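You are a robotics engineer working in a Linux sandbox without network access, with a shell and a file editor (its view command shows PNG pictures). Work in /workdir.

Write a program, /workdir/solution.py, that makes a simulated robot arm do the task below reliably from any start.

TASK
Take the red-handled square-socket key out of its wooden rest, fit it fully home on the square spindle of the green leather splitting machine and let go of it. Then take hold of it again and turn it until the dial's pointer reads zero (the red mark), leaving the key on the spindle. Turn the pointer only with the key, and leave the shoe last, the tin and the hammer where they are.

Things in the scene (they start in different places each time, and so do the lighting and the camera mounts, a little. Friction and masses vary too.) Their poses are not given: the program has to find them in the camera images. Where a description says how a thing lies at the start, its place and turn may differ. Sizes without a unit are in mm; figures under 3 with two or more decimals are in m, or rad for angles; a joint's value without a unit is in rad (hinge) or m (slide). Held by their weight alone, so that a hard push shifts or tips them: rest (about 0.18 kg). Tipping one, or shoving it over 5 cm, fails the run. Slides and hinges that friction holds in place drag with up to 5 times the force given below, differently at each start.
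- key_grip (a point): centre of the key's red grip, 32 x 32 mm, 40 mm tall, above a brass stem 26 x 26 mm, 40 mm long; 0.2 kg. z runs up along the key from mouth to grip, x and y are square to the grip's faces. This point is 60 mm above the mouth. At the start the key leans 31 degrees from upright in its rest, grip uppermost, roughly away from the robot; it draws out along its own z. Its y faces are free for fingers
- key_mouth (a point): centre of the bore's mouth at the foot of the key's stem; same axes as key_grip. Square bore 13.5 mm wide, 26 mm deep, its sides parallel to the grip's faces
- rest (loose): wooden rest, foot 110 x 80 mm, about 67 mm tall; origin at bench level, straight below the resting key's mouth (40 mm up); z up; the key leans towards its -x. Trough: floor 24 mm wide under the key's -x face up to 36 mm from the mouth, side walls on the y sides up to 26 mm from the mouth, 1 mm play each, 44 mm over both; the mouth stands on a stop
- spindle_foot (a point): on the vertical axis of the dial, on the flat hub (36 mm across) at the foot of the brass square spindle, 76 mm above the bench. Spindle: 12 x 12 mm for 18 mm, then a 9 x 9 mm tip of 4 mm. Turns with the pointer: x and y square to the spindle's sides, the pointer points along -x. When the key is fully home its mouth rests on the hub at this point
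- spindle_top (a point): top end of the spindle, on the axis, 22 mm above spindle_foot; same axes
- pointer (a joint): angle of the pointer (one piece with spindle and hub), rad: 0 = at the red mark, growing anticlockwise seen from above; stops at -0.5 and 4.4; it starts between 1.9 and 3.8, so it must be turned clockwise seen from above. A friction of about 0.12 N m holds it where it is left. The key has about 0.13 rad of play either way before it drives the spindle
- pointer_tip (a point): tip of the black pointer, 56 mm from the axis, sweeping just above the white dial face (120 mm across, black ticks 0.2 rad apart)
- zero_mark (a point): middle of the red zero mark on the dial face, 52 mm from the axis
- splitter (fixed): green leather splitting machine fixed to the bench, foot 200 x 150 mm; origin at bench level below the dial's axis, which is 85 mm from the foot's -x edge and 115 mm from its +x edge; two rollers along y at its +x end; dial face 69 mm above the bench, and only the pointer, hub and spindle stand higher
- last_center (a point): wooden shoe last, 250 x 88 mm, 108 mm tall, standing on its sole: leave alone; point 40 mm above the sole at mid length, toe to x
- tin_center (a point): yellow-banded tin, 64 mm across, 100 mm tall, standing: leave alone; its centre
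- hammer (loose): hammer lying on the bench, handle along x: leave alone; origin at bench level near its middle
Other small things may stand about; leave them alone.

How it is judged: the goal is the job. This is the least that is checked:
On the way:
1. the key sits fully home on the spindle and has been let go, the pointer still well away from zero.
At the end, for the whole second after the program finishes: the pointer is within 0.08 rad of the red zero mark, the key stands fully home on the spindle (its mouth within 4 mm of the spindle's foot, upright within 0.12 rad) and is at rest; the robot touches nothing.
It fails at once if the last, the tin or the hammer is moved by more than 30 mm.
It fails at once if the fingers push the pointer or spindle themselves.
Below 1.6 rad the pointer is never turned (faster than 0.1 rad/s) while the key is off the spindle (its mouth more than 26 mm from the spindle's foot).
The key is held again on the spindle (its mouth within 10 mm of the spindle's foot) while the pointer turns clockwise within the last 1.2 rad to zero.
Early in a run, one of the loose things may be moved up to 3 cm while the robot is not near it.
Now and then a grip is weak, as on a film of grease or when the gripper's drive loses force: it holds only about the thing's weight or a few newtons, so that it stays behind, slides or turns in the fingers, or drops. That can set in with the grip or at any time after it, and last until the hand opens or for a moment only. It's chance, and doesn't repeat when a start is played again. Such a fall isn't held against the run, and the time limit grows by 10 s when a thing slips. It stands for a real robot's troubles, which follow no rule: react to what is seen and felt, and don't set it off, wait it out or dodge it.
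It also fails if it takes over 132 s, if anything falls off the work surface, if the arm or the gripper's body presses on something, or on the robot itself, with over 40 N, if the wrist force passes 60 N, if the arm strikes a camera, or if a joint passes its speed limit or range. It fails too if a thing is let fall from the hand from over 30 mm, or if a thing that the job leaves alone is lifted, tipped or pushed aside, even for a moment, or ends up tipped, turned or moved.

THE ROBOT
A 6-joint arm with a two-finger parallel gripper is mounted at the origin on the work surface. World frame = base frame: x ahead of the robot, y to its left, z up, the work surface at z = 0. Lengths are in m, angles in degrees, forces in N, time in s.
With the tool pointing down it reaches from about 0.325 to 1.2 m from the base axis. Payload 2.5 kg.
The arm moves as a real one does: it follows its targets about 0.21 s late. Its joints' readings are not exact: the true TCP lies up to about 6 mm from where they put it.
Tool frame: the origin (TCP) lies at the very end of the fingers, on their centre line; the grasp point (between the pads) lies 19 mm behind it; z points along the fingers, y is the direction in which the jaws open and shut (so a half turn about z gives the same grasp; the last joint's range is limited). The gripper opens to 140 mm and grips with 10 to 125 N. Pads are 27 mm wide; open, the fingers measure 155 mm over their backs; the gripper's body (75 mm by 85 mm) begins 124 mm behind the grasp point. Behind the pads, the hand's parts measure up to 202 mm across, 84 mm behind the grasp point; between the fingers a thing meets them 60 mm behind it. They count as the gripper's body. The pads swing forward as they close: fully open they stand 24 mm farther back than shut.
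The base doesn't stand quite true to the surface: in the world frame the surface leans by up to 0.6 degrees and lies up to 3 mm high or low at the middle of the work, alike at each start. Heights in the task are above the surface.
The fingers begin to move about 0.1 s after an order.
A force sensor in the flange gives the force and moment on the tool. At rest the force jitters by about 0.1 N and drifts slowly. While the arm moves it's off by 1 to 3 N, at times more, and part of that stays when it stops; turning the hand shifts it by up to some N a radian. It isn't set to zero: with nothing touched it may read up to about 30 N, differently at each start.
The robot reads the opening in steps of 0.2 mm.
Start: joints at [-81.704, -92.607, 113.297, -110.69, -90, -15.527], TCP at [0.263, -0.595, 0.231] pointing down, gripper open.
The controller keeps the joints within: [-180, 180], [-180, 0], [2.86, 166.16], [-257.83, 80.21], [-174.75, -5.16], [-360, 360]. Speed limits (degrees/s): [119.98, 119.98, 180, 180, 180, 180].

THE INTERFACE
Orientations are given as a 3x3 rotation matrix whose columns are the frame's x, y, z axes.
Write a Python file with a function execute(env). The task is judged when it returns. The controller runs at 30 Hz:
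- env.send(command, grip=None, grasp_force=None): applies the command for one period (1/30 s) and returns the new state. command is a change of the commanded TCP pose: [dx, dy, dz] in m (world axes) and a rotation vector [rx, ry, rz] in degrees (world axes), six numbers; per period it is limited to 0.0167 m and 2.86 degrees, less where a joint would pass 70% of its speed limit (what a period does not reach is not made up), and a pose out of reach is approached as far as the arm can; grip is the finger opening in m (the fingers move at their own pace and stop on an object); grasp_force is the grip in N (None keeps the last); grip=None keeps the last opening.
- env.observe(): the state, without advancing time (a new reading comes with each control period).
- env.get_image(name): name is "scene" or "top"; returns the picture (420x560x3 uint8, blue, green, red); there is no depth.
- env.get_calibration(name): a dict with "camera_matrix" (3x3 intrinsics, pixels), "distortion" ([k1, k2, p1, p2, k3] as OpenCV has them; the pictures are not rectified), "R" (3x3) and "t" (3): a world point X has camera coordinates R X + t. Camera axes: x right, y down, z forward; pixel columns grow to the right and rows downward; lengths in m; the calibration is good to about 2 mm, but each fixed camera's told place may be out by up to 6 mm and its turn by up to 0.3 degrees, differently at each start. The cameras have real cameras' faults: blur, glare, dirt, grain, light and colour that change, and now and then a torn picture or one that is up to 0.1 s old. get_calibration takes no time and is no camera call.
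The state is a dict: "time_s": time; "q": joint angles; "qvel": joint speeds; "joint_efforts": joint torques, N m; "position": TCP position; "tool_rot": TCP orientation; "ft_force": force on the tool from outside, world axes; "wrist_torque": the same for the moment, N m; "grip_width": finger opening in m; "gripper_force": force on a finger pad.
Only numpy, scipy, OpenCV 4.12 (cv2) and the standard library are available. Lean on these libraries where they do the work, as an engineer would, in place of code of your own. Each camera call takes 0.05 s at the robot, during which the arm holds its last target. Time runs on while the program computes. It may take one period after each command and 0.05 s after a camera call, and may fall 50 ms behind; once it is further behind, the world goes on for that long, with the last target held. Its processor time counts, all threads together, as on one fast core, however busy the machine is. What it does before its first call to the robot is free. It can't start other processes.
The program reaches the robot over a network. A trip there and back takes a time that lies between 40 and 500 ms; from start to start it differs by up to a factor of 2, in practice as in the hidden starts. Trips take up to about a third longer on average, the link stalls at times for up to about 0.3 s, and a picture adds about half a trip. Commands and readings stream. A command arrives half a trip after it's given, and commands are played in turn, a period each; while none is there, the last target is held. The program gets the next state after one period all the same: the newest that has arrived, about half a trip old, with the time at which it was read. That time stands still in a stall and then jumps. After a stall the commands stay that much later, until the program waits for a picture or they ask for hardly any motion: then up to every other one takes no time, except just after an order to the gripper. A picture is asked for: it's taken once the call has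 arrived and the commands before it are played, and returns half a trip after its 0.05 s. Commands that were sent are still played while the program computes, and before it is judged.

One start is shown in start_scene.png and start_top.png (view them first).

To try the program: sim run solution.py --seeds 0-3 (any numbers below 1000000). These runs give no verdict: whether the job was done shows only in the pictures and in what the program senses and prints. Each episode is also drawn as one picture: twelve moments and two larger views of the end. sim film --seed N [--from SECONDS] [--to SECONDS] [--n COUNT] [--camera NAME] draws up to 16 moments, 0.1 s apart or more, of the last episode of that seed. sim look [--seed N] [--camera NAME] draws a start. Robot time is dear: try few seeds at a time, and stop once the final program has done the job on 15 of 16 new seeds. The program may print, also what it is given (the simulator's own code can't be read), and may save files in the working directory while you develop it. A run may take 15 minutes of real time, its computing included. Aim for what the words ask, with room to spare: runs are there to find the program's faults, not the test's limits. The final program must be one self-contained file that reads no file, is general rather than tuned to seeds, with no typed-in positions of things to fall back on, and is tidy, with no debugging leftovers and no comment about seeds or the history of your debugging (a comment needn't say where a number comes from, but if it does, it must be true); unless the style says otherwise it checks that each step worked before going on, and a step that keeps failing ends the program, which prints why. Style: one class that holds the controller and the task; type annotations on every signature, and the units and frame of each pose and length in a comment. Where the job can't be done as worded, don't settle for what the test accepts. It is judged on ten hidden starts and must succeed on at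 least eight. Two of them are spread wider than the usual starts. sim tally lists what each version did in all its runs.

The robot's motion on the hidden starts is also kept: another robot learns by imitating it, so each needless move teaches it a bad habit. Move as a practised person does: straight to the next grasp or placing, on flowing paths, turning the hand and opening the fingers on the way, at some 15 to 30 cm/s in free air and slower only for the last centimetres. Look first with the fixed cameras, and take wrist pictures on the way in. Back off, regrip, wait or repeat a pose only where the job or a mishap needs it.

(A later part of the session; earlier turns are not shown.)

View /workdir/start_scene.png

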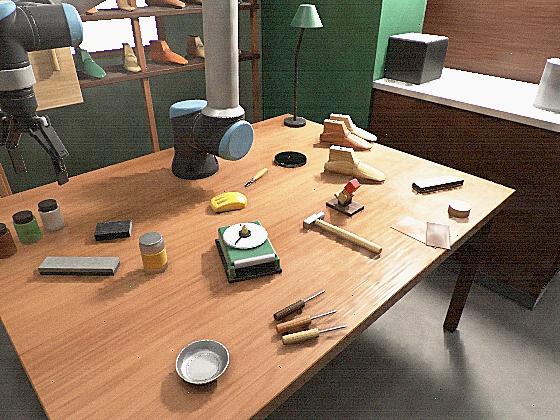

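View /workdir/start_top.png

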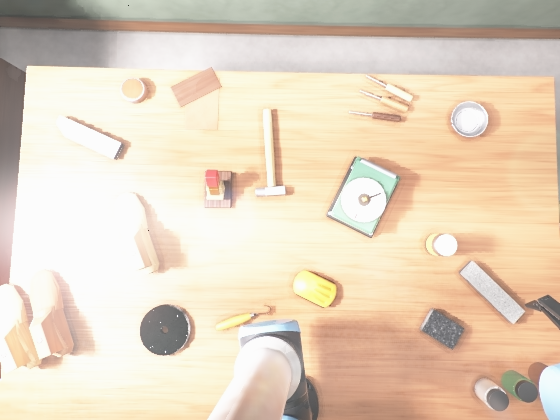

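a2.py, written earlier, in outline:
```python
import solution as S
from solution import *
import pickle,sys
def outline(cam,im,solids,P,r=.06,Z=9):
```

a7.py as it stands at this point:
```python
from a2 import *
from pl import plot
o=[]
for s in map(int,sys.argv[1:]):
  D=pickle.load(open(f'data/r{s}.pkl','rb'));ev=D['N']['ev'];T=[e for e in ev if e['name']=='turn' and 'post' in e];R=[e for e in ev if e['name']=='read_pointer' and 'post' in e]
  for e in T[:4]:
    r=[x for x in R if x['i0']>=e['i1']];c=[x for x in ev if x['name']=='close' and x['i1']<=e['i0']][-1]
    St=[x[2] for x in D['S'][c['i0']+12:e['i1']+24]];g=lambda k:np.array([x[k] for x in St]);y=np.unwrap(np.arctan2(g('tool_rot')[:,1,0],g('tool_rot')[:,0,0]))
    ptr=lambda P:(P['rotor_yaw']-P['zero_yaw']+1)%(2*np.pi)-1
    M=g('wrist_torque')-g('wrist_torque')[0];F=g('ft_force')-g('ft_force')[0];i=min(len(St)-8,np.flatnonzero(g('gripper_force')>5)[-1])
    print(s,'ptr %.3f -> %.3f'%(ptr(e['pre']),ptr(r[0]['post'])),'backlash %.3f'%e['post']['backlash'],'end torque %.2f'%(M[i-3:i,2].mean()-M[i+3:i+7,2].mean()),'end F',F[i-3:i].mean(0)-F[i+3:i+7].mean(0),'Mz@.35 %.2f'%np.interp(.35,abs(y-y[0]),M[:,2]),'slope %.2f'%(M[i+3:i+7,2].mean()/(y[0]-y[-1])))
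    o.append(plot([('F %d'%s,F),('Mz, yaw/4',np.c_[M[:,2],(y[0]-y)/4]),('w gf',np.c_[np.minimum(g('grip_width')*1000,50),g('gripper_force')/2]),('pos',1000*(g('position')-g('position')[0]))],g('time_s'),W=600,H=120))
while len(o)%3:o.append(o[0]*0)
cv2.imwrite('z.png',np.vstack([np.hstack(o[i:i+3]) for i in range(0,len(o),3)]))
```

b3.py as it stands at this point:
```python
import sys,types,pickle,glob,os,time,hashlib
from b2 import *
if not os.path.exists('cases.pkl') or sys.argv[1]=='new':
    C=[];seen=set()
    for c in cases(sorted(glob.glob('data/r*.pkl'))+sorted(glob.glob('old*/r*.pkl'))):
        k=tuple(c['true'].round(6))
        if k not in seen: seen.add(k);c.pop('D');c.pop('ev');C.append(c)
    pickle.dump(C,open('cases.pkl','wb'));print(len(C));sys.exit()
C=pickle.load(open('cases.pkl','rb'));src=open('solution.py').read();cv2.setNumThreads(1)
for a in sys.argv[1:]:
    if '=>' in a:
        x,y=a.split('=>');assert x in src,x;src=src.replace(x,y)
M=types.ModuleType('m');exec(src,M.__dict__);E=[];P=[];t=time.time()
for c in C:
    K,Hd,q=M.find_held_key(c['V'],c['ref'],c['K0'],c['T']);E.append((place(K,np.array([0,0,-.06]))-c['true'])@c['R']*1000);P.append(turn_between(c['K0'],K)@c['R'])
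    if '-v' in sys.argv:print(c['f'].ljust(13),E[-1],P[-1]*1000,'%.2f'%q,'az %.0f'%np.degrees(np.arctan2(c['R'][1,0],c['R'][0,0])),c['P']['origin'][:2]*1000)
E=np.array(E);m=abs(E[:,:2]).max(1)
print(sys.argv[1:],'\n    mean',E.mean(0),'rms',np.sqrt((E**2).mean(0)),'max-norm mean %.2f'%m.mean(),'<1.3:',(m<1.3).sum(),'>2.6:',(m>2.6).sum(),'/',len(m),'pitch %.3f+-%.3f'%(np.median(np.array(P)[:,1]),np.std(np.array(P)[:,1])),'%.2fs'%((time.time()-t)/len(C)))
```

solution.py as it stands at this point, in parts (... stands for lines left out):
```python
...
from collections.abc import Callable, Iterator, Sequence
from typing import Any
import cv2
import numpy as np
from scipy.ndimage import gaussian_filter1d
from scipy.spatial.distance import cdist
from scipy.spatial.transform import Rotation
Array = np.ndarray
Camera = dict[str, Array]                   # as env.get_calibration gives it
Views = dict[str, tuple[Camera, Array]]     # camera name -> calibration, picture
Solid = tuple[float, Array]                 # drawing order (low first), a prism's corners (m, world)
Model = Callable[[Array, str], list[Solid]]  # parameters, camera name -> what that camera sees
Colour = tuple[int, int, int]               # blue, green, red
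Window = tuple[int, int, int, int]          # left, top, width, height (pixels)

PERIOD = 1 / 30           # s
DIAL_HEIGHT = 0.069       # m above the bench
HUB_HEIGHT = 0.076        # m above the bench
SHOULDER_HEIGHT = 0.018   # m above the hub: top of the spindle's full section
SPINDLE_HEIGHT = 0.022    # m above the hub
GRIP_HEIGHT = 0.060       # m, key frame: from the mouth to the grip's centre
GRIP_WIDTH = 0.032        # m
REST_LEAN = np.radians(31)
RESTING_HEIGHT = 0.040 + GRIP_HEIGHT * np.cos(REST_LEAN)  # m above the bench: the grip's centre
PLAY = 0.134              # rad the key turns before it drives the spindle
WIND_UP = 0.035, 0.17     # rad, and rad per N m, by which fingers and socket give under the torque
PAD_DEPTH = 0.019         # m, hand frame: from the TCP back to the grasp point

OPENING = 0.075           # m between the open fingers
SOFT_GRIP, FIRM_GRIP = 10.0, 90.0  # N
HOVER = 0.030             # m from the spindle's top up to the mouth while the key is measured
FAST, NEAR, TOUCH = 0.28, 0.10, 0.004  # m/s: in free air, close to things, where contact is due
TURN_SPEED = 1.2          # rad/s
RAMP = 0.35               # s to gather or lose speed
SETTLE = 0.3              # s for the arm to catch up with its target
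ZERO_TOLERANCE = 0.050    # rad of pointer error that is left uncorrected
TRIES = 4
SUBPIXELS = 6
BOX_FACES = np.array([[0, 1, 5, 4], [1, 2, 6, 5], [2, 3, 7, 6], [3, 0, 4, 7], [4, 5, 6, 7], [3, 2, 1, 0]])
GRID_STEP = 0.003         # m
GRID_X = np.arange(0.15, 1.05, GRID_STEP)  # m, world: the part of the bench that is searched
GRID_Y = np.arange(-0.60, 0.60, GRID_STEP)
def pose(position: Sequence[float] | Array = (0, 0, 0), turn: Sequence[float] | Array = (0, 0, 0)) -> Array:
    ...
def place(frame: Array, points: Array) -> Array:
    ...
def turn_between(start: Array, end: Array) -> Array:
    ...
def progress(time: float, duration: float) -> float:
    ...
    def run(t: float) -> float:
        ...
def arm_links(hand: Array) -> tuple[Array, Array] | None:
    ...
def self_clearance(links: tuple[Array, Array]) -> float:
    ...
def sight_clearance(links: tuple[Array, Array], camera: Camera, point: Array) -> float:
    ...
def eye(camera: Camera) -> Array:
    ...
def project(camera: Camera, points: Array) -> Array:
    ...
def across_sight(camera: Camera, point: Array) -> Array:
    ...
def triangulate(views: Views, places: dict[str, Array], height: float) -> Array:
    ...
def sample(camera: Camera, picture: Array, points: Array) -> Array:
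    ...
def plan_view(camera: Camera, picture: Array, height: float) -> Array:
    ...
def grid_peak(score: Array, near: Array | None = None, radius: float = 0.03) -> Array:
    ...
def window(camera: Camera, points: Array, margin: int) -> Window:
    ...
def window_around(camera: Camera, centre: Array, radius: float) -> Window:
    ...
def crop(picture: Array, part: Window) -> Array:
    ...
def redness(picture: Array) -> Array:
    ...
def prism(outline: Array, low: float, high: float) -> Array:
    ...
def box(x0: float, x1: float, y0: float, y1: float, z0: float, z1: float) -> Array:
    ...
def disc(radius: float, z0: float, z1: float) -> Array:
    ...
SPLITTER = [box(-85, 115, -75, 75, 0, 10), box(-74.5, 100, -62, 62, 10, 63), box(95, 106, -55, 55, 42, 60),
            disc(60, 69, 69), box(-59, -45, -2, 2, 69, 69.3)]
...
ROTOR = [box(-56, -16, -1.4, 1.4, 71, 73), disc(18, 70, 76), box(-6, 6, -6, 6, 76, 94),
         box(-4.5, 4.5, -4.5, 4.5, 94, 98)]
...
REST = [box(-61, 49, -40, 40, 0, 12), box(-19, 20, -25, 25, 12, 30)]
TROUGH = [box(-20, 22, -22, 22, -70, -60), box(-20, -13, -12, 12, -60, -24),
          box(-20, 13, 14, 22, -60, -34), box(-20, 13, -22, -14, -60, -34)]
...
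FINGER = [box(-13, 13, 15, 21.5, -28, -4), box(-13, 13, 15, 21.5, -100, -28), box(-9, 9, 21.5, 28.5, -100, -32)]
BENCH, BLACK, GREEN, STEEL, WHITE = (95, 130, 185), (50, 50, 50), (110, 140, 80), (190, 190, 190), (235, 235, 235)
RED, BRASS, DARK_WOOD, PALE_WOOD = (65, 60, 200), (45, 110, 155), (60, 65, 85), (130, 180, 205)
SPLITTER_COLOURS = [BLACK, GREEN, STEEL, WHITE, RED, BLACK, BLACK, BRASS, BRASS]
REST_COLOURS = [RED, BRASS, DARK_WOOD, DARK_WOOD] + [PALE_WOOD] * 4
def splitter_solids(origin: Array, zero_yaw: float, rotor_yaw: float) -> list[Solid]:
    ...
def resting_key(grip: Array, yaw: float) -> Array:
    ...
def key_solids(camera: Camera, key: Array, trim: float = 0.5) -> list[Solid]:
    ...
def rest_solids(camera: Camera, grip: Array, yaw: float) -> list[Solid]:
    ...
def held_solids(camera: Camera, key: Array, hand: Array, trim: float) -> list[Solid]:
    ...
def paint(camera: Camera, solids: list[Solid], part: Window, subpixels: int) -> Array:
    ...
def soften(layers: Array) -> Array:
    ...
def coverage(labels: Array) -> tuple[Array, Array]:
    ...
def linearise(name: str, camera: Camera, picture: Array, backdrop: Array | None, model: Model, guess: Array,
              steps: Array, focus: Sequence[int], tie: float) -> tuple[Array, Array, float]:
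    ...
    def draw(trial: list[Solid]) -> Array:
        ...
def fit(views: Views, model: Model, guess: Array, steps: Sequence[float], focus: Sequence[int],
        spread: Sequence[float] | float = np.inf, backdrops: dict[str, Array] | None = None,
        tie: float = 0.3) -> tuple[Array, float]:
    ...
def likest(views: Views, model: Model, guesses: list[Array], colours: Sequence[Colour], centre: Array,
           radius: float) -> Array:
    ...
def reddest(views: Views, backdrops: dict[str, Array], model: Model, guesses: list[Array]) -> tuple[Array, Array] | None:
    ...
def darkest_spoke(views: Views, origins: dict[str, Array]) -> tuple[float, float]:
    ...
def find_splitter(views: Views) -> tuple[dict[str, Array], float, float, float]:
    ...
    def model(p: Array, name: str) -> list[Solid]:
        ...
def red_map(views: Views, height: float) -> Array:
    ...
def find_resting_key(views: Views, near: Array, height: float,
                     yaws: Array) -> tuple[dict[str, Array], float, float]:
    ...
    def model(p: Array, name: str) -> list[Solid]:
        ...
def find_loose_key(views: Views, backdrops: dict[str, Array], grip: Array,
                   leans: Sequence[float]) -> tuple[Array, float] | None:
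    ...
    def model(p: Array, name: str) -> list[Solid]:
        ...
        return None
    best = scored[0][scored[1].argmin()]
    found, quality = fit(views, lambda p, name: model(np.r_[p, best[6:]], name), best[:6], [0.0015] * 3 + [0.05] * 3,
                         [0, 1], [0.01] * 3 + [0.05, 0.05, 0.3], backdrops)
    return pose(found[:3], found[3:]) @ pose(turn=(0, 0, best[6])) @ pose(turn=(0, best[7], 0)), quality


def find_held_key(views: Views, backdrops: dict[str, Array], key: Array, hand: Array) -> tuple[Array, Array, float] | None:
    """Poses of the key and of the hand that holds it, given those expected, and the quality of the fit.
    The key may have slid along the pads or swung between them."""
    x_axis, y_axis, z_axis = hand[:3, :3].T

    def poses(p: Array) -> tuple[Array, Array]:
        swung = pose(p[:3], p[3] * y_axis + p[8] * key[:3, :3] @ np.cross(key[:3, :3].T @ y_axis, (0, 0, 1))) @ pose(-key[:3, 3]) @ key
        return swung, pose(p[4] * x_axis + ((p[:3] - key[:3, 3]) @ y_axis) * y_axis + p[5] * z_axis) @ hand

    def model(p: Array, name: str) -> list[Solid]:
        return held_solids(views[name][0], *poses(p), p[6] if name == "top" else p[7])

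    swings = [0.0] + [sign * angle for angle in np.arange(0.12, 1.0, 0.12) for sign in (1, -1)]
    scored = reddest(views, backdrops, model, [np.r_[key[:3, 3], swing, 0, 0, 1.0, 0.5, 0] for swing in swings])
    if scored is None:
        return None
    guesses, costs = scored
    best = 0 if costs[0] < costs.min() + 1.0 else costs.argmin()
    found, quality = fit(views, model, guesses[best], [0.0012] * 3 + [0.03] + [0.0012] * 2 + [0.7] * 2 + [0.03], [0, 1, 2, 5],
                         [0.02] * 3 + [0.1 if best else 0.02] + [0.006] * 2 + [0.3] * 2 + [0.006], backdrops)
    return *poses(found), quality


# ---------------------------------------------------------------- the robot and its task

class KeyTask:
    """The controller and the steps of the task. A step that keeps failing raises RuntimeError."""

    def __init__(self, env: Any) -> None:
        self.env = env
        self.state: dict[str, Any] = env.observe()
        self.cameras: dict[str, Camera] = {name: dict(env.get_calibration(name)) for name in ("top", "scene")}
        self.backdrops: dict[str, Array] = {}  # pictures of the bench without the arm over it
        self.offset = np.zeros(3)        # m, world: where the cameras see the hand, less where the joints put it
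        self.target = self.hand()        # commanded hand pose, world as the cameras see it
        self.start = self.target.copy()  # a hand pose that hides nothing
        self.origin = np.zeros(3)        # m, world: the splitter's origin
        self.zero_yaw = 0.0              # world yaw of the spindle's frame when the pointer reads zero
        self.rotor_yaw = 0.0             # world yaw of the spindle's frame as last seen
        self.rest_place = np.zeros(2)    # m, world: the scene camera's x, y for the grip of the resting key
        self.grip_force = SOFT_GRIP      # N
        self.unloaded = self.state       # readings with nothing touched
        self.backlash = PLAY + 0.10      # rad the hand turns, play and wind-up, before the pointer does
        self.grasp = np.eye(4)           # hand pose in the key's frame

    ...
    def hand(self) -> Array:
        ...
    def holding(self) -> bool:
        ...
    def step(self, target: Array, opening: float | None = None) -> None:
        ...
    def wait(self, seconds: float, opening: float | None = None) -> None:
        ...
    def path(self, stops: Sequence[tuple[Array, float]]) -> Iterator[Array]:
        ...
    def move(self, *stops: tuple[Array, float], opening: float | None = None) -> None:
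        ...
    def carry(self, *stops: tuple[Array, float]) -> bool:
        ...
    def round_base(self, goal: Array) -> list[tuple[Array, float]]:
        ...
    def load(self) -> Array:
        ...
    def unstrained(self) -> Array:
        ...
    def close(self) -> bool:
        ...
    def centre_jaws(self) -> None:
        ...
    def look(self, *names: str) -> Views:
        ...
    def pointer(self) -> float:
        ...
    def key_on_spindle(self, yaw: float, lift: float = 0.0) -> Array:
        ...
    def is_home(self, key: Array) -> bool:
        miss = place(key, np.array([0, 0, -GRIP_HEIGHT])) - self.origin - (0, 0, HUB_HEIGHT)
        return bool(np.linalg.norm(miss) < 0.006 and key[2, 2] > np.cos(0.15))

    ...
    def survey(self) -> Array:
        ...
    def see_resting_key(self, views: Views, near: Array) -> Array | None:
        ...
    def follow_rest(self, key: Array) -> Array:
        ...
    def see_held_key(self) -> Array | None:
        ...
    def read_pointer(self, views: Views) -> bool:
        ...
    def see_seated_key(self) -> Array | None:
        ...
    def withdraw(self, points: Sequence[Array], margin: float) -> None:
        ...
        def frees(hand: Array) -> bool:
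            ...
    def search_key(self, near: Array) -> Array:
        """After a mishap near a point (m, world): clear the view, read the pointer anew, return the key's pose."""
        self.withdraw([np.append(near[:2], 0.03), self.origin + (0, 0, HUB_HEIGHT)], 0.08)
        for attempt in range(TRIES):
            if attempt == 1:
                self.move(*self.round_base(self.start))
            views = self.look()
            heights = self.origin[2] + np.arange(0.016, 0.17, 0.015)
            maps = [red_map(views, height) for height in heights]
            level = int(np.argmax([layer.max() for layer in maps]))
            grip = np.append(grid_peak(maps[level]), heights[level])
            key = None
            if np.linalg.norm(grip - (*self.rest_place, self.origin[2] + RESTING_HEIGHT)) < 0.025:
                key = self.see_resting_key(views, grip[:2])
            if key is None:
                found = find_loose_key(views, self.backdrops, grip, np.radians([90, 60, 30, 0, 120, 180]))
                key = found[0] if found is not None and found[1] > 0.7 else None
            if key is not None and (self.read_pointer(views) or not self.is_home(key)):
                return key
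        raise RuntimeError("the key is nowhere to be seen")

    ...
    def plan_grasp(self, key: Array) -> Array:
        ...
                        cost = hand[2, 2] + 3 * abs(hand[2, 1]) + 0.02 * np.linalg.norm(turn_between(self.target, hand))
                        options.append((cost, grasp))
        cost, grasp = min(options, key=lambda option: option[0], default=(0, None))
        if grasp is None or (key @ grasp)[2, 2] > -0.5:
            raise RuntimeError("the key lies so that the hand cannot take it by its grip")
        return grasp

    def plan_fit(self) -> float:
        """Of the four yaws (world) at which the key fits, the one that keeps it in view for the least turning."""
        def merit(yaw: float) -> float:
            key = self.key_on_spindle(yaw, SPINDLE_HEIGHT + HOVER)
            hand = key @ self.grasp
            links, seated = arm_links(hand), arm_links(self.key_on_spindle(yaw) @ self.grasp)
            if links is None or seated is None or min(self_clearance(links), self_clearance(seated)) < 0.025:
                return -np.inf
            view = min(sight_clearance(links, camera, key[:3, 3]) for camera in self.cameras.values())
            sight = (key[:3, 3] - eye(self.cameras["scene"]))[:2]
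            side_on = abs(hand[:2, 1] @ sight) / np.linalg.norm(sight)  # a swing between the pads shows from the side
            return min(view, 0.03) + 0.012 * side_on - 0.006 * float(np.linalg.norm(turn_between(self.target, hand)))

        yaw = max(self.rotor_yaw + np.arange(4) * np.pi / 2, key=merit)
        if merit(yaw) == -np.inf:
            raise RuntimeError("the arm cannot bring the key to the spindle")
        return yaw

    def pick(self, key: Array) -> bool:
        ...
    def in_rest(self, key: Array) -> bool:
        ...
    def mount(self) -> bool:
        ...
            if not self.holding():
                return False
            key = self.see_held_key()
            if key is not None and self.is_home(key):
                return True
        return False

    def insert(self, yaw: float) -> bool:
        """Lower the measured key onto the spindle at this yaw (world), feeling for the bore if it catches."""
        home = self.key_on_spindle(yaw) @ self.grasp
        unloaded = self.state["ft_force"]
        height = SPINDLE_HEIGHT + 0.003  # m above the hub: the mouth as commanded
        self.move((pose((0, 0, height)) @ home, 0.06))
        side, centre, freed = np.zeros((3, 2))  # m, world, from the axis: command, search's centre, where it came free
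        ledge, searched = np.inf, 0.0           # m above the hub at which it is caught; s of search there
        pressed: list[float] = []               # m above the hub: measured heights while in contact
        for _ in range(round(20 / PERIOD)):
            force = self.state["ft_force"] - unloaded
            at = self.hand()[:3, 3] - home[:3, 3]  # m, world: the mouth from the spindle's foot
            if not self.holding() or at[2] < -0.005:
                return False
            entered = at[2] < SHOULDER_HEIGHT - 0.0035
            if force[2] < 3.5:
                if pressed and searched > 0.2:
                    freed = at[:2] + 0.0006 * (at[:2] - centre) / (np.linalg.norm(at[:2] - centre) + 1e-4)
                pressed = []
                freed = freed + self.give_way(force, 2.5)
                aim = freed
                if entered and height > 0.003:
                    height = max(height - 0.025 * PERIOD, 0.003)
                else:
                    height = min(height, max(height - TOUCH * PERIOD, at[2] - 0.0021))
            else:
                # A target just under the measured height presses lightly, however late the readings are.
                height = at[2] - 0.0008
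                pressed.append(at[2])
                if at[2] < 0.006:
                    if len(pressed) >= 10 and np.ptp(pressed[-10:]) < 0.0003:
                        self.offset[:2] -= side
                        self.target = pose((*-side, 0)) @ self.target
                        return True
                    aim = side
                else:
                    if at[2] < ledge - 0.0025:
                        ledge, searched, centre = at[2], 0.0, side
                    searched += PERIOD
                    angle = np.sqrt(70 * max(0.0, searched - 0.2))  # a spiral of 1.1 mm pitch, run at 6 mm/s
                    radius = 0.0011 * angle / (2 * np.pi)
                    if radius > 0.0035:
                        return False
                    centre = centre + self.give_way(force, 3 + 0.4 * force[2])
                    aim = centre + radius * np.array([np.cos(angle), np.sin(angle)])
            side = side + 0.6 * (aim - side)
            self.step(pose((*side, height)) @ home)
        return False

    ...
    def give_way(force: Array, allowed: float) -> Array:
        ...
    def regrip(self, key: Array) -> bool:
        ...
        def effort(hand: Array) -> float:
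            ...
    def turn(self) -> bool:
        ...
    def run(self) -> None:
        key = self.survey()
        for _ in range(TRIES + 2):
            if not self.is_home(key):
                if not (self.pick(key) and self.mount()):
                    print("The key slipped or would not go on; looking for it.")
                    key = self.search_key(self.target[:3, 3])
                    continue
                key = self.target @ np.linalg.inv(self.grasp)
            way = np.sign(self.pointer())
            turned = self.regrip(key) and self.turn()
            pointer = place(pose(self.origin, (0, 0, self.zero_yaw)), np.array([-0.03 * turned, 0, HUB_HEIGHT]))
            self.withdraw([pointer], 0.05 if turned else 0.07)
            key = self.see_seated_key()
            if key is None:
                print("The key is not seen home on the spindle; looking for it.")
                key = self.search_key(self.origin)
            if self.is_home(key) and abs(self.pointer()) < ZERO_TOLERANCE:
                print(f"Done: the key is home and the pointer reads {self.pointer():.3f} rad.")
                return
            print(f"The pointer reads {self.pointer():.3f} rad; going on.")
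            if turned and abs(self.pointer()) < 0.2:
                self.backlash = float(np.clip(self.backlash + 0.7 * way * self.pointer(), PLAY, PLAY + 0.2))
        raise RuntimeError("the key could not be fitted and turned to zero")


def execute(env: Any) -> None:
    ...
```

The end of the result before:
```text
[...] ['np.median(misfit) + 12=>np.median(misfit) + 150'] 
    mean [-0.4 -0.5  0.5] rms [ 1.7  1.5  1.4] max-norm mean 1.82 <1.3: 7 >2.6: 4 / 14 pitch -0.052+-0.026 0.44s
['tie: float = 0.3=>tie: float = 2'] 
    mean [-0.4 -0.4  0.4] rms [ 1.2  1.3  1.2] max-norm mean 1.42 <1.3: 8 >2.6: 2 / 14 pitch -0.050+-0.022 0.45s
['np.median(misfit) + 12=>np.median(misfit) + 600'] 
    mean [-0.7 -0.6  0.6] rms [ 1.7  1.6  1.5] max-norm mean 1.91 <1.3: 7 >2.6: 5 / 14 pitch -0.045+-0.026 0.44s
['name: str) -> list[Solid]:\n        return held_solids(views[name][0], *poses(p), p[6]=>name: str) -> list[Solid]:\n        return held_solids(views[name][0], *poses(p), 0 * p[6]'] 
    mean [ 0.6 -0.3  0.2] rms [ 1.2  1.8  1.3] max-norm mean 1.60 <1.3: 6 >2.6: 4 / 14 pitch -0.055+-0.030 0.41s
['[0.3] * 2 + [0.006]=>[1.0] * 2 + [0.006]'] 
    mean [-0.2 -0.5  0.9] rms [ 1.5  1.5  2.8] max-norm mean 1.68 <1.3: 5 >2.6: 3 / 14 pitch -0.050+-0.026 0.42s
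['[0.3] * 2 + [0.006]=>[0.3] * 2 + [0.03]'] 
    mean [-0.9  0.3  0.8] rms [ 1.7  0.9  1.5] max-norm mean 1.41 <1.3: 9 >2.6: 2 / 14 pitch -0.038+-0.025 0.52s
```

```bash
cd /workdir; python3 - <<'E'
s=open('solution.py').read()
def cut(a,b,new):
    global s
    i=s.index(a);j=s.index(b,i);s=s[:i]+new+s[j:]
cut("def find_held_key","# ---------------------------------------------------------------- the robot",'''def find_held_key(views: Views, backdrops: dict[str, Array], key: Array,
                  hand: Array) -> tuple[Array, Array, float] | None:
    """Poses of the upright key and of the hand that holds it, given those expected, and the quality of the fit.

    Fitted are the grip's centre, the key's swing and roll between the pads, the hand's shift along its
    x and z, and the key's trim in each view."""
    x_axis, jaws, z_axis = hand[:3, :3].T

    def poses(p: Array) -> tuple[Array, Array]:
        turn = p[3] * jaws + p[4] * np.cross(jaws, key[:3, 2])
        shift = p[5] * x_axis + ((p[:3] - key[:3, 3]) @ jaws) * jaws + p[6] * z_axis
        return pose(p[:3], turn) @ pose(-key[:3, 3]) @ key, pose(shift) @ hand

    def model(p: Array, name: str) -> list[Solid]:
        return held_solids(views[name][0], *poses(p), p[7] if name == "top" else p[8])

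    swings = [0.0] + [sign * angle for angle in np.arange(0.12, 1.0, 0.12) for sign in (1, -1)]
    scored = reddest(views, backdrops, model, [np.r_[key[:3, 3], swing, 0, 0, 0, 0.7, 0.5] for swing in swings])
    if scored is None:
        return None
    guesses, costs = scored
    best = 0 if costs[0] < costs.min() + 1.0 else costs.argmin()
    steps = [0.0012] * 3 + [0.03] * 2 + [0.0012] * 2 + [0.7] * 2
    spread = [0.02] * 3 + [0.1 if best else 0.01, 0.02] + [0.006] * 2 + [0.3] * 2
    found, quality = fit(views, model, guesses[best], steps, [0, 1, 2, 5], spread, backdrops, tie=2)
    return *poses(found), quality


''')
open('solution.py','w').write(s)
t=open('b3.py').read()
t=t.replace("c['K0'],c['T']);E","c['K0']@pose(turn=(0,0 if c.get('sag') else -.05,0)),c['T']);E")
open('b3.py','w').write(t)
E
export OMP_NUM_THREADS=1
python3 b3.py -v > o0 & python3 b3.py 'else 0.01, 0.02=>else 0.005, 0.02' > o1 & python3 b3.py 'backdrops, tie=2=>backdrops, tie=5' > o2 & python3 b3.py 'else 0.01, 0.02=>else 0.01, 0.01' > o3 & wait; cat o0 o1 o2 o3
python3 b3.py '0.7, 0.5]=>0.3, 0.5]' > o0 & python3 b3.py '0.7, 0.5]=>0.7, 0.2]' > o1 & python3 b3.py '0.7, 0.5]=>0.7, 0.8]' > o2 & python3 b3.py '[0.3] * 2=>[0.08] * 2' > o3 & wait; cat o0 o1 o2 o3
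```

```text
data/r0.pkl   [-0.9  0.1  1.9] [ -4.4 -53.5  -0.1] 0.97 az 94 [ 447.6  206.9]
data/r1.pkl   [ 0.2  0.8  1.6] [ 16.8 -48.8   0.4] 0.93 az 143 [ 538.2 -114.2]
data/r11.pkl  [ 0.2  1.0  1.3] [ 20.7 -78.8   0.5] 0.94 az 124 [ 390.0  265.4]
data/r12.pkl  [ 0.9 -1.8 -0.7] [ 25.6 -48.9   0.7] 0.95 az -173 [ 585.1 -264.5]
data/r2.pkl   [ 1.1 -0.2 -0.4] [ -5.7 -32.9  -0.2] 0.93 az 155 [ 595.9  192.2]
data/r22.pkl  [ 0.3 -0.3  1.3] [  8.2 -63.6   0.2] 0.93 az -137 [ 575.9 -146.7]
data/r3.pkl   [ 1.1  0.0 -1.6] [ 15.3 -54.9   0.4] 0.95 az 175 [537.4 -81.2]
data/r4.pkl   [ 0.1  0.9  0.7] [ 10.2 -48.7   0.3] 0.97 az 173 [ 545.8  108.7]
data/r5.pkl   [-1.0  0.7  0.0] [ 47.1 -60.4   1.2] 0.87 az -172 [ 493.9 -198.6]
data/r6.pkl   [-0.2  0.6  1.5] [ -4.9 -46.8  -0.1] 0.95 az -144 [ 506.6  252.2]
data/r7.pkl   [ 0.1 -0.3 -0.9] [ 22.0 -74.7   0.6] 0.96 az -143 [550.7 -48.4]
data/r8.pkl   [-0.2 -0.6  0.9] [-37.4 -53.8  -1.0] 0.97 az 138 [ 574.5  171.6]
old/r12.pkl   [ 0.2 -1.3 -0.6] [ 29.8 -49.9   0.8] 0.95 az -173 [ 585.1 -264.5]
old/r8.pkl    [-0.4  0.0  0.7] [-30.9 -55.1  -0.8] 0.97 az 138 [ 574.5  171.6]
['-v'] 
    mean [ 0.1 -0.0  0.4] rms [ 0.6  0.8  1.1] max-norm mean 0.86 <1.3: 12 >2.6: 0 / 14 pitch -0.054+-0.011 0.44s
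['else 0.01, 0.02=>else 0.005, 0.02'] 
    mean [ 0.0 -0.0  0.4] rms [ 0.8  0.8  1.1] max-norm mean 0.98 <1.3: 11 >2.6: 0 / 14 pitch -0.051+-0.010 0.45s
['backdrops, tie=2=>backdrops, tie=5'] 
    mean [-0.1  0.1  0.5] rms [ 0.6  0.7  1.1] max-norm mean 0.76 <1.3: 13 >2.6: 0 / 14 pitch -0.052+-0.012 0.47s
['else 0.01, 0.02=>else 0.01, 0.01'] 
    mean [ 0.1 -0.3  0.3] rms [ 0.7  1.1  1.2] max-norm mean 1.02 <1.3: 12 >2.6: 1 / 14 pitch -0.053+-0.011 0.48s
['0.7, 0.5]=>0.3, 0.5]'] 
    mean [ 0.1 -0.1  0.4] rms [ 0.6  0.8  1.1] max-norm mean 0.87 <1.3: 12 >2.6: 0 / 14 pitch -0.054+-0.013 0.37s
['0.7, 0.5]=>0.7, 0.2]'] 
    mean [ 0.2 -0.2  0.4] rms [ 0.7  0.9  1.2] max-norm mean 0.99 <1.3: 12 >2.6: 0 / 14 pitch -0.054+-0.012 0.40s
['0.7, 0.5]=>0.7, 0.8]'] 
    mean [ 0.0  0.1  0.4] rms [ 0.6  0.8  1.1] max-norm mean 0.88 <1.3: 13 >2.6: 0 / 14 pitch -0.053+-0.011 0.42s
['[0.3] * 2=>[0.08] * 2'] 
    mean [ 0.3 -0.4  0.3] rms [ 0.8  1.0  1.3] max-norm mean 1.01 <1.3: 12 >2.6: 1 / 14 pitch -0.055+-0.013 0.38s
```

```bash
cd /workdir; python3 - <<'E'
s=open('solution.py').read()
def rep(a,b):
    global s
    assert a in s,a
    s=s.replace(a,b)
def cut(a,b,new):
    global s
    i=s.index(a);j=s.index(b,i);s=s[:i]+new+s[j:]
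rep("""backdrops, tie=2)
    return *poses(found), quality""","""backdrops, tie=5)
    # The pads allow no real roll: it only takes up the views' disagreement, so keep the mouth and drop it.
    mouth = place(poses(found)[0], MOUTH)
    found[4] = 0
    found[:3] += mouth - place(poses(found)[0], MOUTH)
    return *poses(found), quality""")
rep("GRIP_WIDTH = 0.032 ","MOUTH = np.array([0, 0, -GRIP_HEIGHT])  # m, key frame\nGRIP_WIDTH = 0.032 ")
rep("place(key, np.array([0, 0, -GRIP_HEIGHT]))","place(key, MOUTH)")
rep("PLAY = 0.134 ","EXTRA_LEAN = 0.05         # rad by which the key, once picked, is seen to lean beyond the rest's angle\nPLAY = 0.134 ")
cut("    def plan_fit","    def insert",'''    def view_clearance(self, key: Array) -> float:
        """Gap (m) between the arm and the lines of sight to the held key at this pose."""
        links = arm_links(key @ self.grasp)
        if links is None:
            return -np.inf
        return min(sight_clearance(links, camera, key[:3, 3]) for camera in self.cameras.values())

    def plan_fit(self) -> list[float]:
        """The yaws (world) at which the arm can fit the held key, best first: in plain view, for little turning."""
        merits = {}
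        for yaw in self.rotor_yaw + np.arange(4) * np.pi / 2:
            key = self.key_on_spindle(yaw, SPINDLE_HEIGHT + HOVER)
            hand = key @ self.grasp
            arms = arm_links(hand), arm_links(self.key_on_spindle(yaw) @ self.grasp)
            if all(links is not None and self_clearance(links) > 0.025 for links in arms):
                sight = (key[:3, 3] - eye(self.cameras["scene"]))[:2]
                side_on = abs(hand[:2, 1] @ sight) / np.linalg.norm(sight)  # a swing between the pads shows side-on
                merits[yaw] = (min(self.view_clearance(key), 0.03) + 0.012 * side_on
                               - 0.006 * np.linalg.norm(turn_between(self.target, hand)))
        if not merits:
            raise RuntimeError("the arm cannot bring the key to the spindle")
        return sorted(merits, key=merits.get, reverse=True)

    def pick(self, key: Array) -> Array | None:
        """Take the key at this pose; returns the hand pose that lifts it clear, or None if the grip failed."""
        self.grasp = self.plan_grasp(key)
        legs = self.round_base(pose((0, 0, 0.085)) @ key @ self.grasp)
        resting = self.rest_place is not None
        if resting:
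            self.move(*legs, opening=OPENING)
            key, legs = self.follow_rest(key), []
        hand = key @ self.grasp
        self.move(*legs, (hand @ pose((0, 0, -0.045)), 0.16), (hand, NEAR), opening=OPENING)
        self.wait(0.1)
        if not self.close():
            return None
        if not resting:
            return pose((0, 0, max(0.04, 0.17 - key[2, 3]))) @ hand
        self.grasp = pose(turn=(0, EXTRA_LEAN, 0)) @ self.grasp
        return pose(0.07 * key[:3, 2]) @ hand

    def mount(self, clear: Array) -> bool:
        """Carry the key, by way of this hand pose, to the spindle and fit it home; False if it left the hand."""
        legs, yaws, measured = [(clear, 0.12)], self.plan_fit(), False
        for _ in range(TRIES + 2):
            hover = self.key_on_spindle(yaws[0], SPINDLE_HEIGHT + HOVER)
            if not self.carry(*legs, (hover @ self.grasp, FAST)):
                return False
            self.wait(SETTLE)
            legs = []
            if not measured or self.view_clearance(hover) > 0.01:
                key = self.see_held_key()
                if not self.holding():
                    return False
                if key is None and not measured:
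                    print("The key is not seen clearly in the hand; trying another side.")
                    yaws = yaws[1:] + yaws[:1]
                    continue
                measured = True
                if key is not None and np.linalg.norm(turn_between(key, hover)) > 0.1:
                    print("The key has swung in the fingers; setting it upright.")
                    yaws = self.plan_fit()
                    continue
            if self.insert(yaws[0]):
                return True
            key = self.see_held_key() if self.holding() else None
            if not self.holding():
                return False
            if key is not None and self.is_home(key):
                return True
            print("The key did not go home; lifting it to try again.")
            legs = [(pose((0, 0, 0.03)) @ self.target, 0.06)]
        raise RuntimeError("the key will not go onto the spindle")

''')
rep("""                if not (self.pick(key) and self.mount()):
                    print("The key slipped or would not go on; looking for it.")""","""                clear = self.pick(key)
                if clear is None or not self.mount(clear):
                    print("The key is not in the hand; looking for it.")""")
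rep("self.rest_place = np.zeros(2)    # m, world: the scene camera's x, y for the grip of the resting key","self.rest_place: Array | None = None  # m, world: the scene camera's x, y for the grip, if last seen in the rest")
rep("""            if np.linalg.norm(grip - (*self.rest_place, self.origin[2] + RESTING_HEIGHT)) < 0.025:
                key = self.see_resting_key(views, grip[:2])
""","""            if rest is not None and np.linalg.norm(grip - (*rest, self.origin[2] + RESTING_HEIGHT)) < 0.022:
                key = self.see_resting_key(views, grip[:2])
""")
rep("""HUB_HEIGHT)], 0.08)
""","""HUB_HEIGHT)], 0.08)
        rest, self.rest_place = self.rest_place, None
""")
open('solution.py','w').write(s)
E
cat >> log.py <<'E'
import os as _os
DROP=None
_send=_Log.send
def _s2(s,c,grip=None,grasp_force=None):
    if DROP is not None:
        P=[e for e in NOTES.get('ev',[]) if e['name']=='pick' and 'i1' in e]
        if P:
            k=len(s.S)-P[0]['i1']-DROP
            if 0<=k<6: grip=.05
            elif k==6 and grip is None: grip=0.
    return _send(s,c,grip,grasp_force)
_Log.send=_s2
E
cat > run.sh <<'E'
#!/bin/bash
f=$1; shift
for a in "$@"; do s=${a%%:*}; d=None; [[ $a == *:* ]] && d=${a##*:}; (cat $f log.py; echo "SEED=$s; DROP=$d") > dev.py; sim run dev.py --seeds $s 2>&1 | grep -v '^1 run\|printed:' | sed 's/(forces.*limit)//'; done; rm dev.py
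E
mkdir -p old2; cp data/r*.pkl old2/; ./run.sh solution.py 13:35 15:3 17:45 19:28
```

```text
seed 13: ran (57.35 s, 2.38 s of it while the program computed)
  peaks : {'wrist_N': 21.0, 'joint_speed': 0.64}
    The key is not in the hand; looking for it.
    The pointer reads -0.055 rad; going on.
    The pointer reads 0.076 rad; going on.
    Done: the key is home and the pointer reads 0.023 rad.
seed 13 drawn, picture: /workdir/pics/film_31_13.png
seed 15: ran (31.67 s, 1.1 s of it while the program computed)
  peaks : {'wrist_N': 21.21, 'joint_speed': 0.53}
    Done: the key is home and the pointer reads 0.028 rad.
seed 15 drawn, picture: /workdir/pics/film_32_15.png
seed 17: ran (53.14 s, 2.08 s of it while the program computed)
  peaks : {'wrist_N': 32.8, 'joint_speed': 0.44}
    The key is not in the hand; looking for it.
    The pointer reads -0.056 rad; going on.
    Done: the key is home and the pointer reads -0.030 rad.
seed 17 drawn, picture: /workdir/pics/film_33_17.png
seed 19: stopped at 15.08 s: the force at the wrist passed 60 N (15.08 s, 1.38 s of it while the program computed)
  peaks : {'wrist_N': 64.43, 'joint_speed': 0.59}
    The key is not in the hand; looking for it.
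seed 19 drawn, picture: /workdir/pics/film_34_19.png
```

```bash
cd /workdir; sim film --seed 19 --from 7.5 --to 15.08 --n 12; python3 a2.py 13 15 17; python3 - <<'E'
from a2 import *
D=pickle.load(open('data/r19.pkl','rb'))
for e in D['N']['ev']:
    print(e['name'],e['i0'],e.get('i1'),None if not isinstance(e.get('r'),np.ndarray) else (e['r'][:3,3]*1000,e['r'][:3,2]*100,e['r'][:3,0]*100))
for x in D['S'][-36::3]:print(x[2]['time_s'],x[2]['position']*1000,x[2]['tool_rot'][:,2]*100,x[2]['ft_force'],x[2]['grip_width'])
P=D['N']['ev'][0]['post'];print(P['origin'],P['zero_yaw']);e=[e for e in D['N']['ev'] if e['name']=='search_key'][0];K=e['r']
cv2.imwrite('z2.png',np.hstack([outline(P['cameras'][n],im,key_solids(P['cameras'][n],K),K[:3,3],.12) for n,im,*_ in D['I'][e['j1']-2:e['j1']]]))
E
python3 a7.py 13 15 17; ls pics | grep part
```

View /workdir/z2.png

View /workdir/z.png

View /workdir/pics/film_34_19.png

```text
picture: /workdir/pics/part_1_19.png
seed 13 origin [ 513.2 -241.2    0.2]
 held: offset [ 7.9  0.0 -1.7] grasp d [ 2.8  0.0  6.3] pitch 0.011 npic 2 lean az -127
 insert True 13.2s first contact 20.9 hub -1.7 side(key xy) [-1.9  1.7] F [ 0.1 -2.7  1.0] hand side x -1
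 turn: tool-frame circle -0.3 1.7 centre err [ 1.2  0.4]
seed 15 origin [ 440.6  167.9    0.2]
 held: offset [ 0.7 -0.3 -1.8] grasp d [-1.5 -0.0 17.2] pitch 0.014 npic 2 lean az -94
 insert True 10.1s first contact 22.5 hub 0.7 side(key xy) [ 2.8 -0.2] F [ 0.3  0.7  0.2] hand side x +1
 turn: tool-frame circle 2.5 -0.4 centre err [ 0.3  0.3]
seed 17 origin [561.7  84.6  -1.0]
 none
 held: offset [-2.6 10.1  6.3] grasp d [-5.0  0.0  4.0] pitch -0.026 npic 2 lean az 123
 insert True 11.0s first contact 24.6 hub 3.2 side(key xy) [ 2.7 -0.9] F [ 0.8  1.8  0.1] hand side x +1
 turn: tool-frame circle -2.4 2.0 centre err [-4.2  7.3]
survey 0 0 (array([ 562.1,  112.2,   93.0]), array([ 48.0, -18.7,  85.7]), array([-79.9,  31.1,  51.5]))
pick 0 149 (array([ 597.2,   98.5,  134.1]), array([  8.1,  -3.2, -99.6]), array([ 92.8, -36.1,   8.7]))
follow_rest 94 94 (array([ 562.1,  112.2,   93.0]), array([ 48.0, -18.7,  85.7]), array([-79.9,  31.1,  51.5]))
close 132 149 None
search_key 208 265 (array([631.7, -11.1,  17.8]), array([ 74.4, -65.1,  15.1]), array([  5.3, -16.8, -98.4]))
withdraw 208 265 None
read_pointer 265 265 None
pick 265 None None
13.775 [ 570.8   28.6  152.3] [-24.3   6.1 -96.8] [ -6.4 -12.3  13.9] 0.074896
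13.8917 [ 582.6   21.0  142.0] [-28.1   8.7 -95.6] [ -6.4 -12.8  12.3] 0.074896
13.975 [ 591.0   15.5  134.6] [-30.5  10.9 -94.6] [ -6.3 -12.6  12.6] 0.074896
14.0917 [ 602.8    7.9  124.3] [-33.4  14.3 -93.1] [ -4.9 -12.1  13.3] 0.074896
14.175 [ 611.2    2.5  116.9] [-35.2  16.9 -92.1] [ -5.1 -12.5  14.0] 0.074896
14.2583 [619.1  -2.7 109.0] [-36.5  19.3 -91.1] [ -4.0 -12.6  13.4] 0.074896
14.375 [628.6  -8.9  96.8] [-37.6  21.7 -90.1] [ -5.6 -13.9  13.5] 0.074896
14.4917 [635.7 -13.5  83.5] [-38.1  22.9 -89.6] [ -5.8 -13.2  14.5] 0.074896
14.55 [638.5 -15.3  77.1] [-38.2  23.2 -89.5] [ -6.0 -13.0  13.1] 0.074896
14.6667 [642.4 -17.7  63.8] [-38.3  23.4 -89.4] [ -5.0 -12.9  13.6] 0.074896
14.7583 [643.0 -18.1  54.1] [-38.3  23.5 -89.3] [ -5.5 -13.8  13.3] 0.074896
14.7917 [642.6 -17.9  50.7] [-38.3  23.5 -89.3] [ -5.3 -13.5  14.6] 0.074896
[ 0.6 -0.2  0.0] -0.2465961509752266
13 ptr 2.720 -> -0.055 backlash 0.256 end torque 0.14 end F [-0.2 -0.4 -0.9] Mz@.35 0.35 slope 0.45
13 ptr -0.055 -> 0.076 backlash 0.217 end torque -0.11 end F [-1.6  3.5  2.4] Mz@.35 0.04 slope -0.12
13 ptr 0.076 -> 0.023 backlash 0.164 end torque 0.13 end F [-1.6  3.3  3.1] Mz@.35 -0.04 slope -0.09
15 ptr 3.695 -> 0.028 backlash 0.229 end torque 0.38 end F [ 0.5  1.3 -0.7] Mz@.35 0.34 slope 0.05
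17 ptr 3.836 -> -0.056 backlash 0.238 end torque 0.29 end F [ 3.3 -1.2 -3.3] Mz@.35 0.37 slope -0.27
17 ptr -0.056 -> -0.030 backlash 0.199 end torque -0.37 end F [ 6.0 16.2 -4.3] Mz@.35 -0.07 slope 0.23
part_0_0.png
part_1_19.png
```

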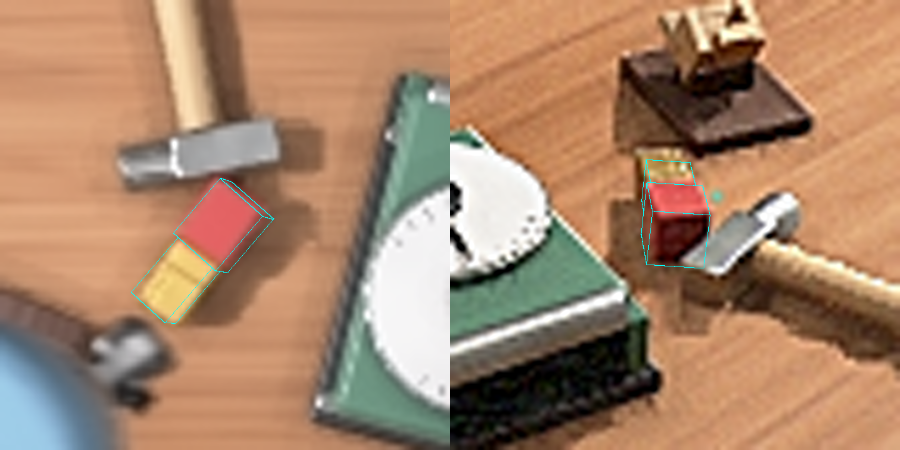

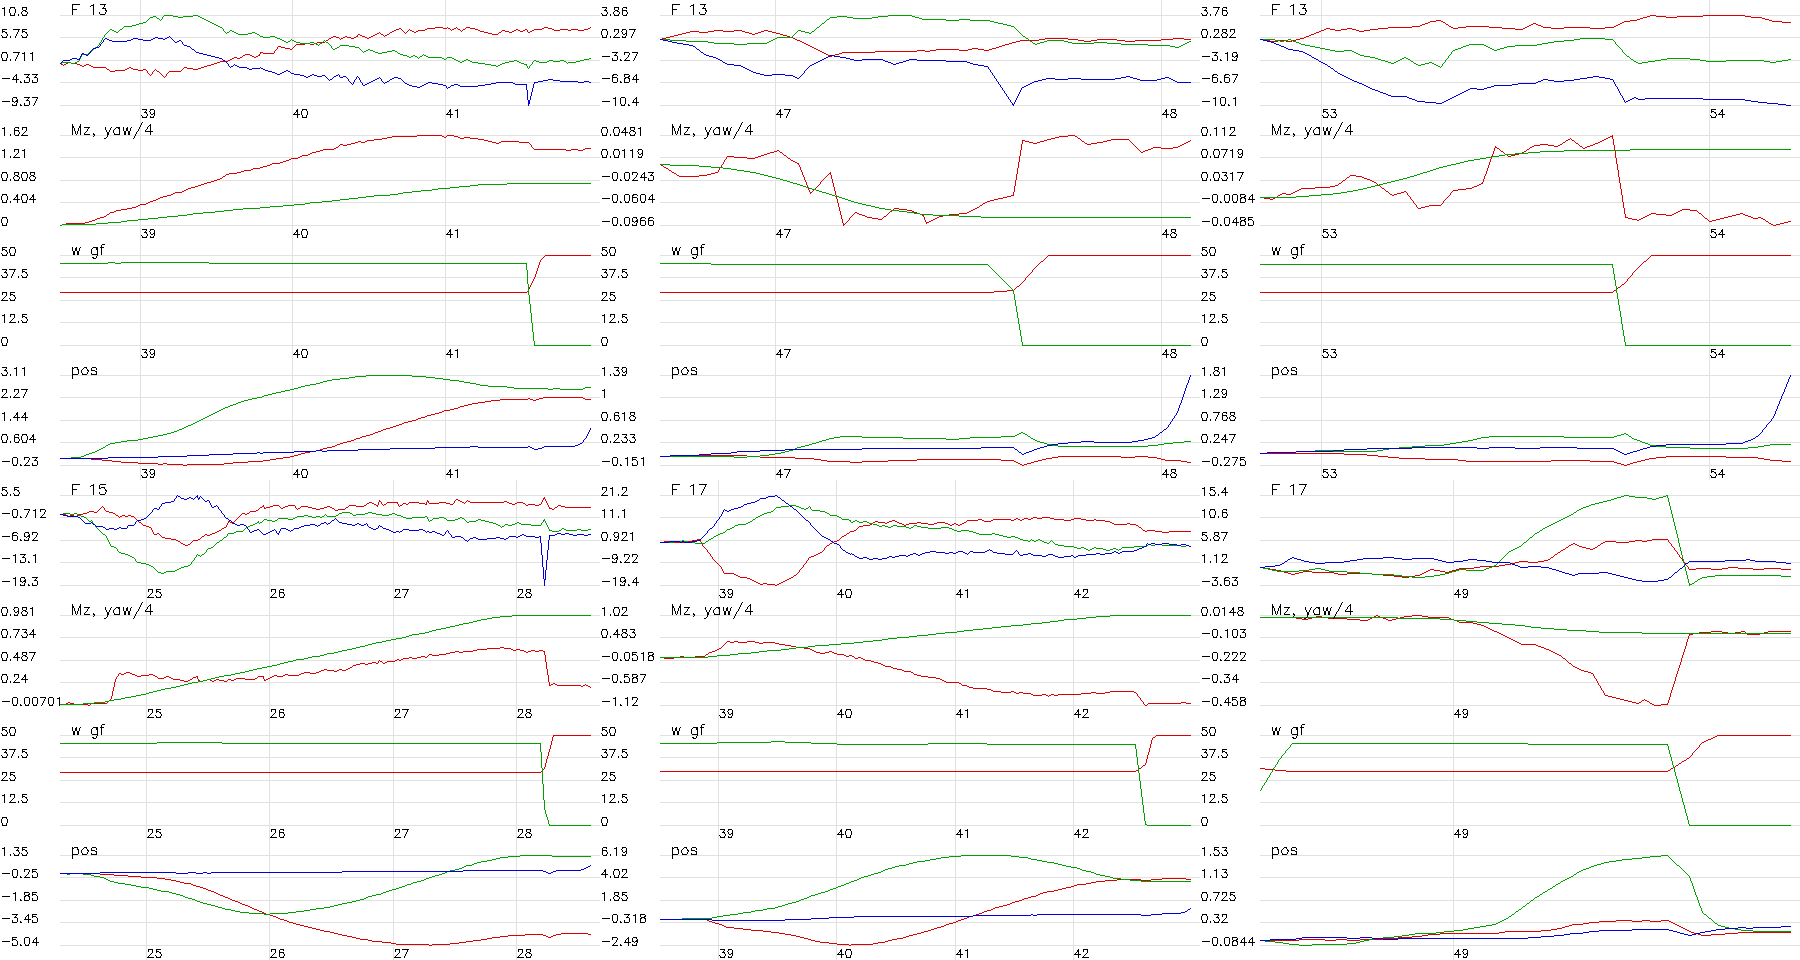

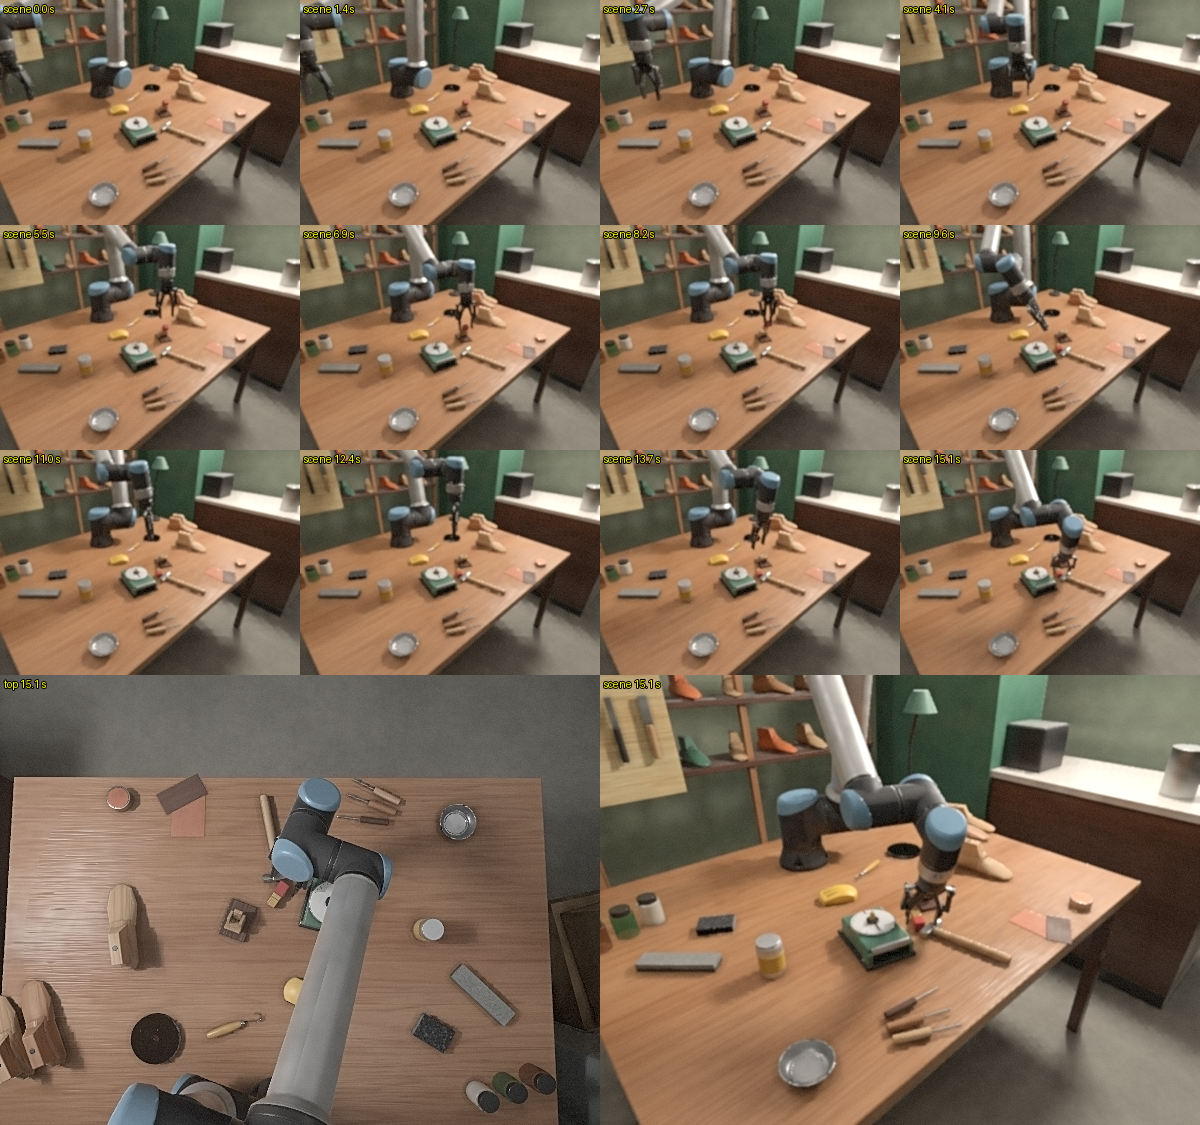

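```bash
cd /workdir; cat > b4.py <<'E'
from a2 import *
import glob
R=[];seen=set()
for f in sorted(glob.glob('data/r*')+glob.glob('old*/r*')):
  D=pickle.load(open(f,'rb'));ev=[e for e in D['N'].get('ev',[]) if 'post' in e]
  if not any(e['name']=='regrip' for e in ev): continue
  for e in ev:
    if e['name']!='turn' or not e['r']: continue
    ptr=lambda P:(P['rotor_yaw']-P['zero_yaw']+1)%(2*np.pi)-1
    r=[x for x in ev if x['name']=='read_pointer' and x['i0']>=e['i1']]
    if ptr(e['pre'])<1 or not r or ptr(r[0]['post']) in seen: continue
    seen.add(ptr(r[0]['post']))
    St=[x[2] for x in D['S'][e['i0']:e['i1']+24]];g=lambda k:np.array([x[k] for x in St]);y=np.unwrap(np.arctan2(g('tool_rot')[:,1,0],g('tool_rot')[:,0,0]));y=y[0]-y
    M=g('wrist_torque')[:,2]-e['pre']['unloaded']['wrist_torque'][2];i=min(len(St)-8,np.flatnonzero(g('gripper_force')>5)[-1]);m=(y>.33)&(y<.9)
    a=np.polyfit(y[m],M[m],1);lost=e['post']['backlash']+ptr(r[0]['post']);end=M[i-3:i].mean()-M[i+3:i+7].mean()
    k=np.flatnonzero((M-a[0]*y>.75*a[1])&(y>.02))[0];u=(M-a[0]*y);eng=np.interp(.75*a[1],u[k-1:k+1],y[k-1:k+1]);h=e['pre']['target'];ask=(np.arctan2(h[1,0],h[0,0])-e['pre']['rotor_yaw']+np.pi/4)%(np.pi/2)-np.pi/4
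    R.append((a[1],end,lost,eng-ask));print(f.ljust(14),'icpt %.2f slope %.2f end %.2f lost %.3f engage %.3f  grip %.0f read %.3f'%(a[1],a[0],end,lost,eng-ask,np.median(g('gripper_force')[:60]),ptr(r[0]['post'])))
R=np.array(R)
for c in([0],[1],[3],[0,3]):
  A=np.c_[np.ones(len(R)),R[:,c]];x=np.linalg.lstsq(A,R[:,2],rcond=None)[0];print(c,x*1000,'res %.3f max %.3f'%(np.std(A@x-R[:,2]),abs(A@x-R[:,2]).max()))
print('const',R[:,2].mean(),R[:,2].std())
E
python3 b4.py
```

```text
data/r11.pkl   icpt 0.40 slope -0.05 end 0.34 lost 0.191 engage 0.204  grip 89 read -0.042
data/r12.pkl   icpt 0.49 slope -0.27 end 0.40 lost 0.264 engage 0.180  grip 89 read 0.031
data/r13.pkl   icpt 0.12 slope 0.76 end 0.14 lost 0.201 engage 0.096  grip 91 read -0.055
data/r15.pkl   icpt 0.41 slope -0.15 end 0.38 lost 0.256 engage 0.196  grip 91 read 0.028
data/r17.pkl   icpt 0.46 slope -0.11 end 0.29 lost 0.182 engage 0.205  grip 90 read -0.056
data/r2.pkl    icpt 0.48 slope 0.04 end 0.49 lost 0.265 engage 0.196  grip 89 read 0.012
data/r22.pkl   icpt 0.42 slope -0.41 end 0.48 lost 0.250 engage 0.184  grip 30 read 0.042
data/r3.pkl    icpt 0.27 slope 0.03 end 0.27 lost 0.221 engage 0.170  grip 89 read 0.002
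data/r4.pkl    icpt 0.56 slope -0.03 end 0.50 lost 0.289 engage 0.195  grip 90 read 0.029
data/r5.pkl    icpt 0.37 slope 0.13 end 0.55 lost 0.277 engage 0.201  grip 89 read 0.034
data/r6.pkl    icpt 0.23 slope 0.54 end 0.27 lost 0.210 engage 0.184  grip 89 read -0.043
data/r7.pkl    icpt 0.19 slope 0.09 end 0.17 lost 0.217 engage 0.159  grip 90 read 0.005
data/r8.pkl    icpt 0.49 slope 0.02 end 0.51 lost 0.290 engage 0.200  grip 92 read 0.037
old/r12.pkl    icpt 0.32 slope 0.31 end 0.39 lost 0.270 engage 0.216  grip 32 read 0.023
old/r8.pkl     icpt 0.53 slope 0.09 end 0.52 lost 0.285 engage 0.194  grip 91 read 0.020
[0] [ 181.4  164.5] res 0.029 max 0.075
[1] [ 154.1  238.6] res 0.020 max 0.043
[3] [ 151.1  503.6] res 0.033 max 0.072
[0, 3] [182.9 166.2 -11.5] res 0.029 max 0.075
const 0.24450477602834933 0.03594751118335988
```

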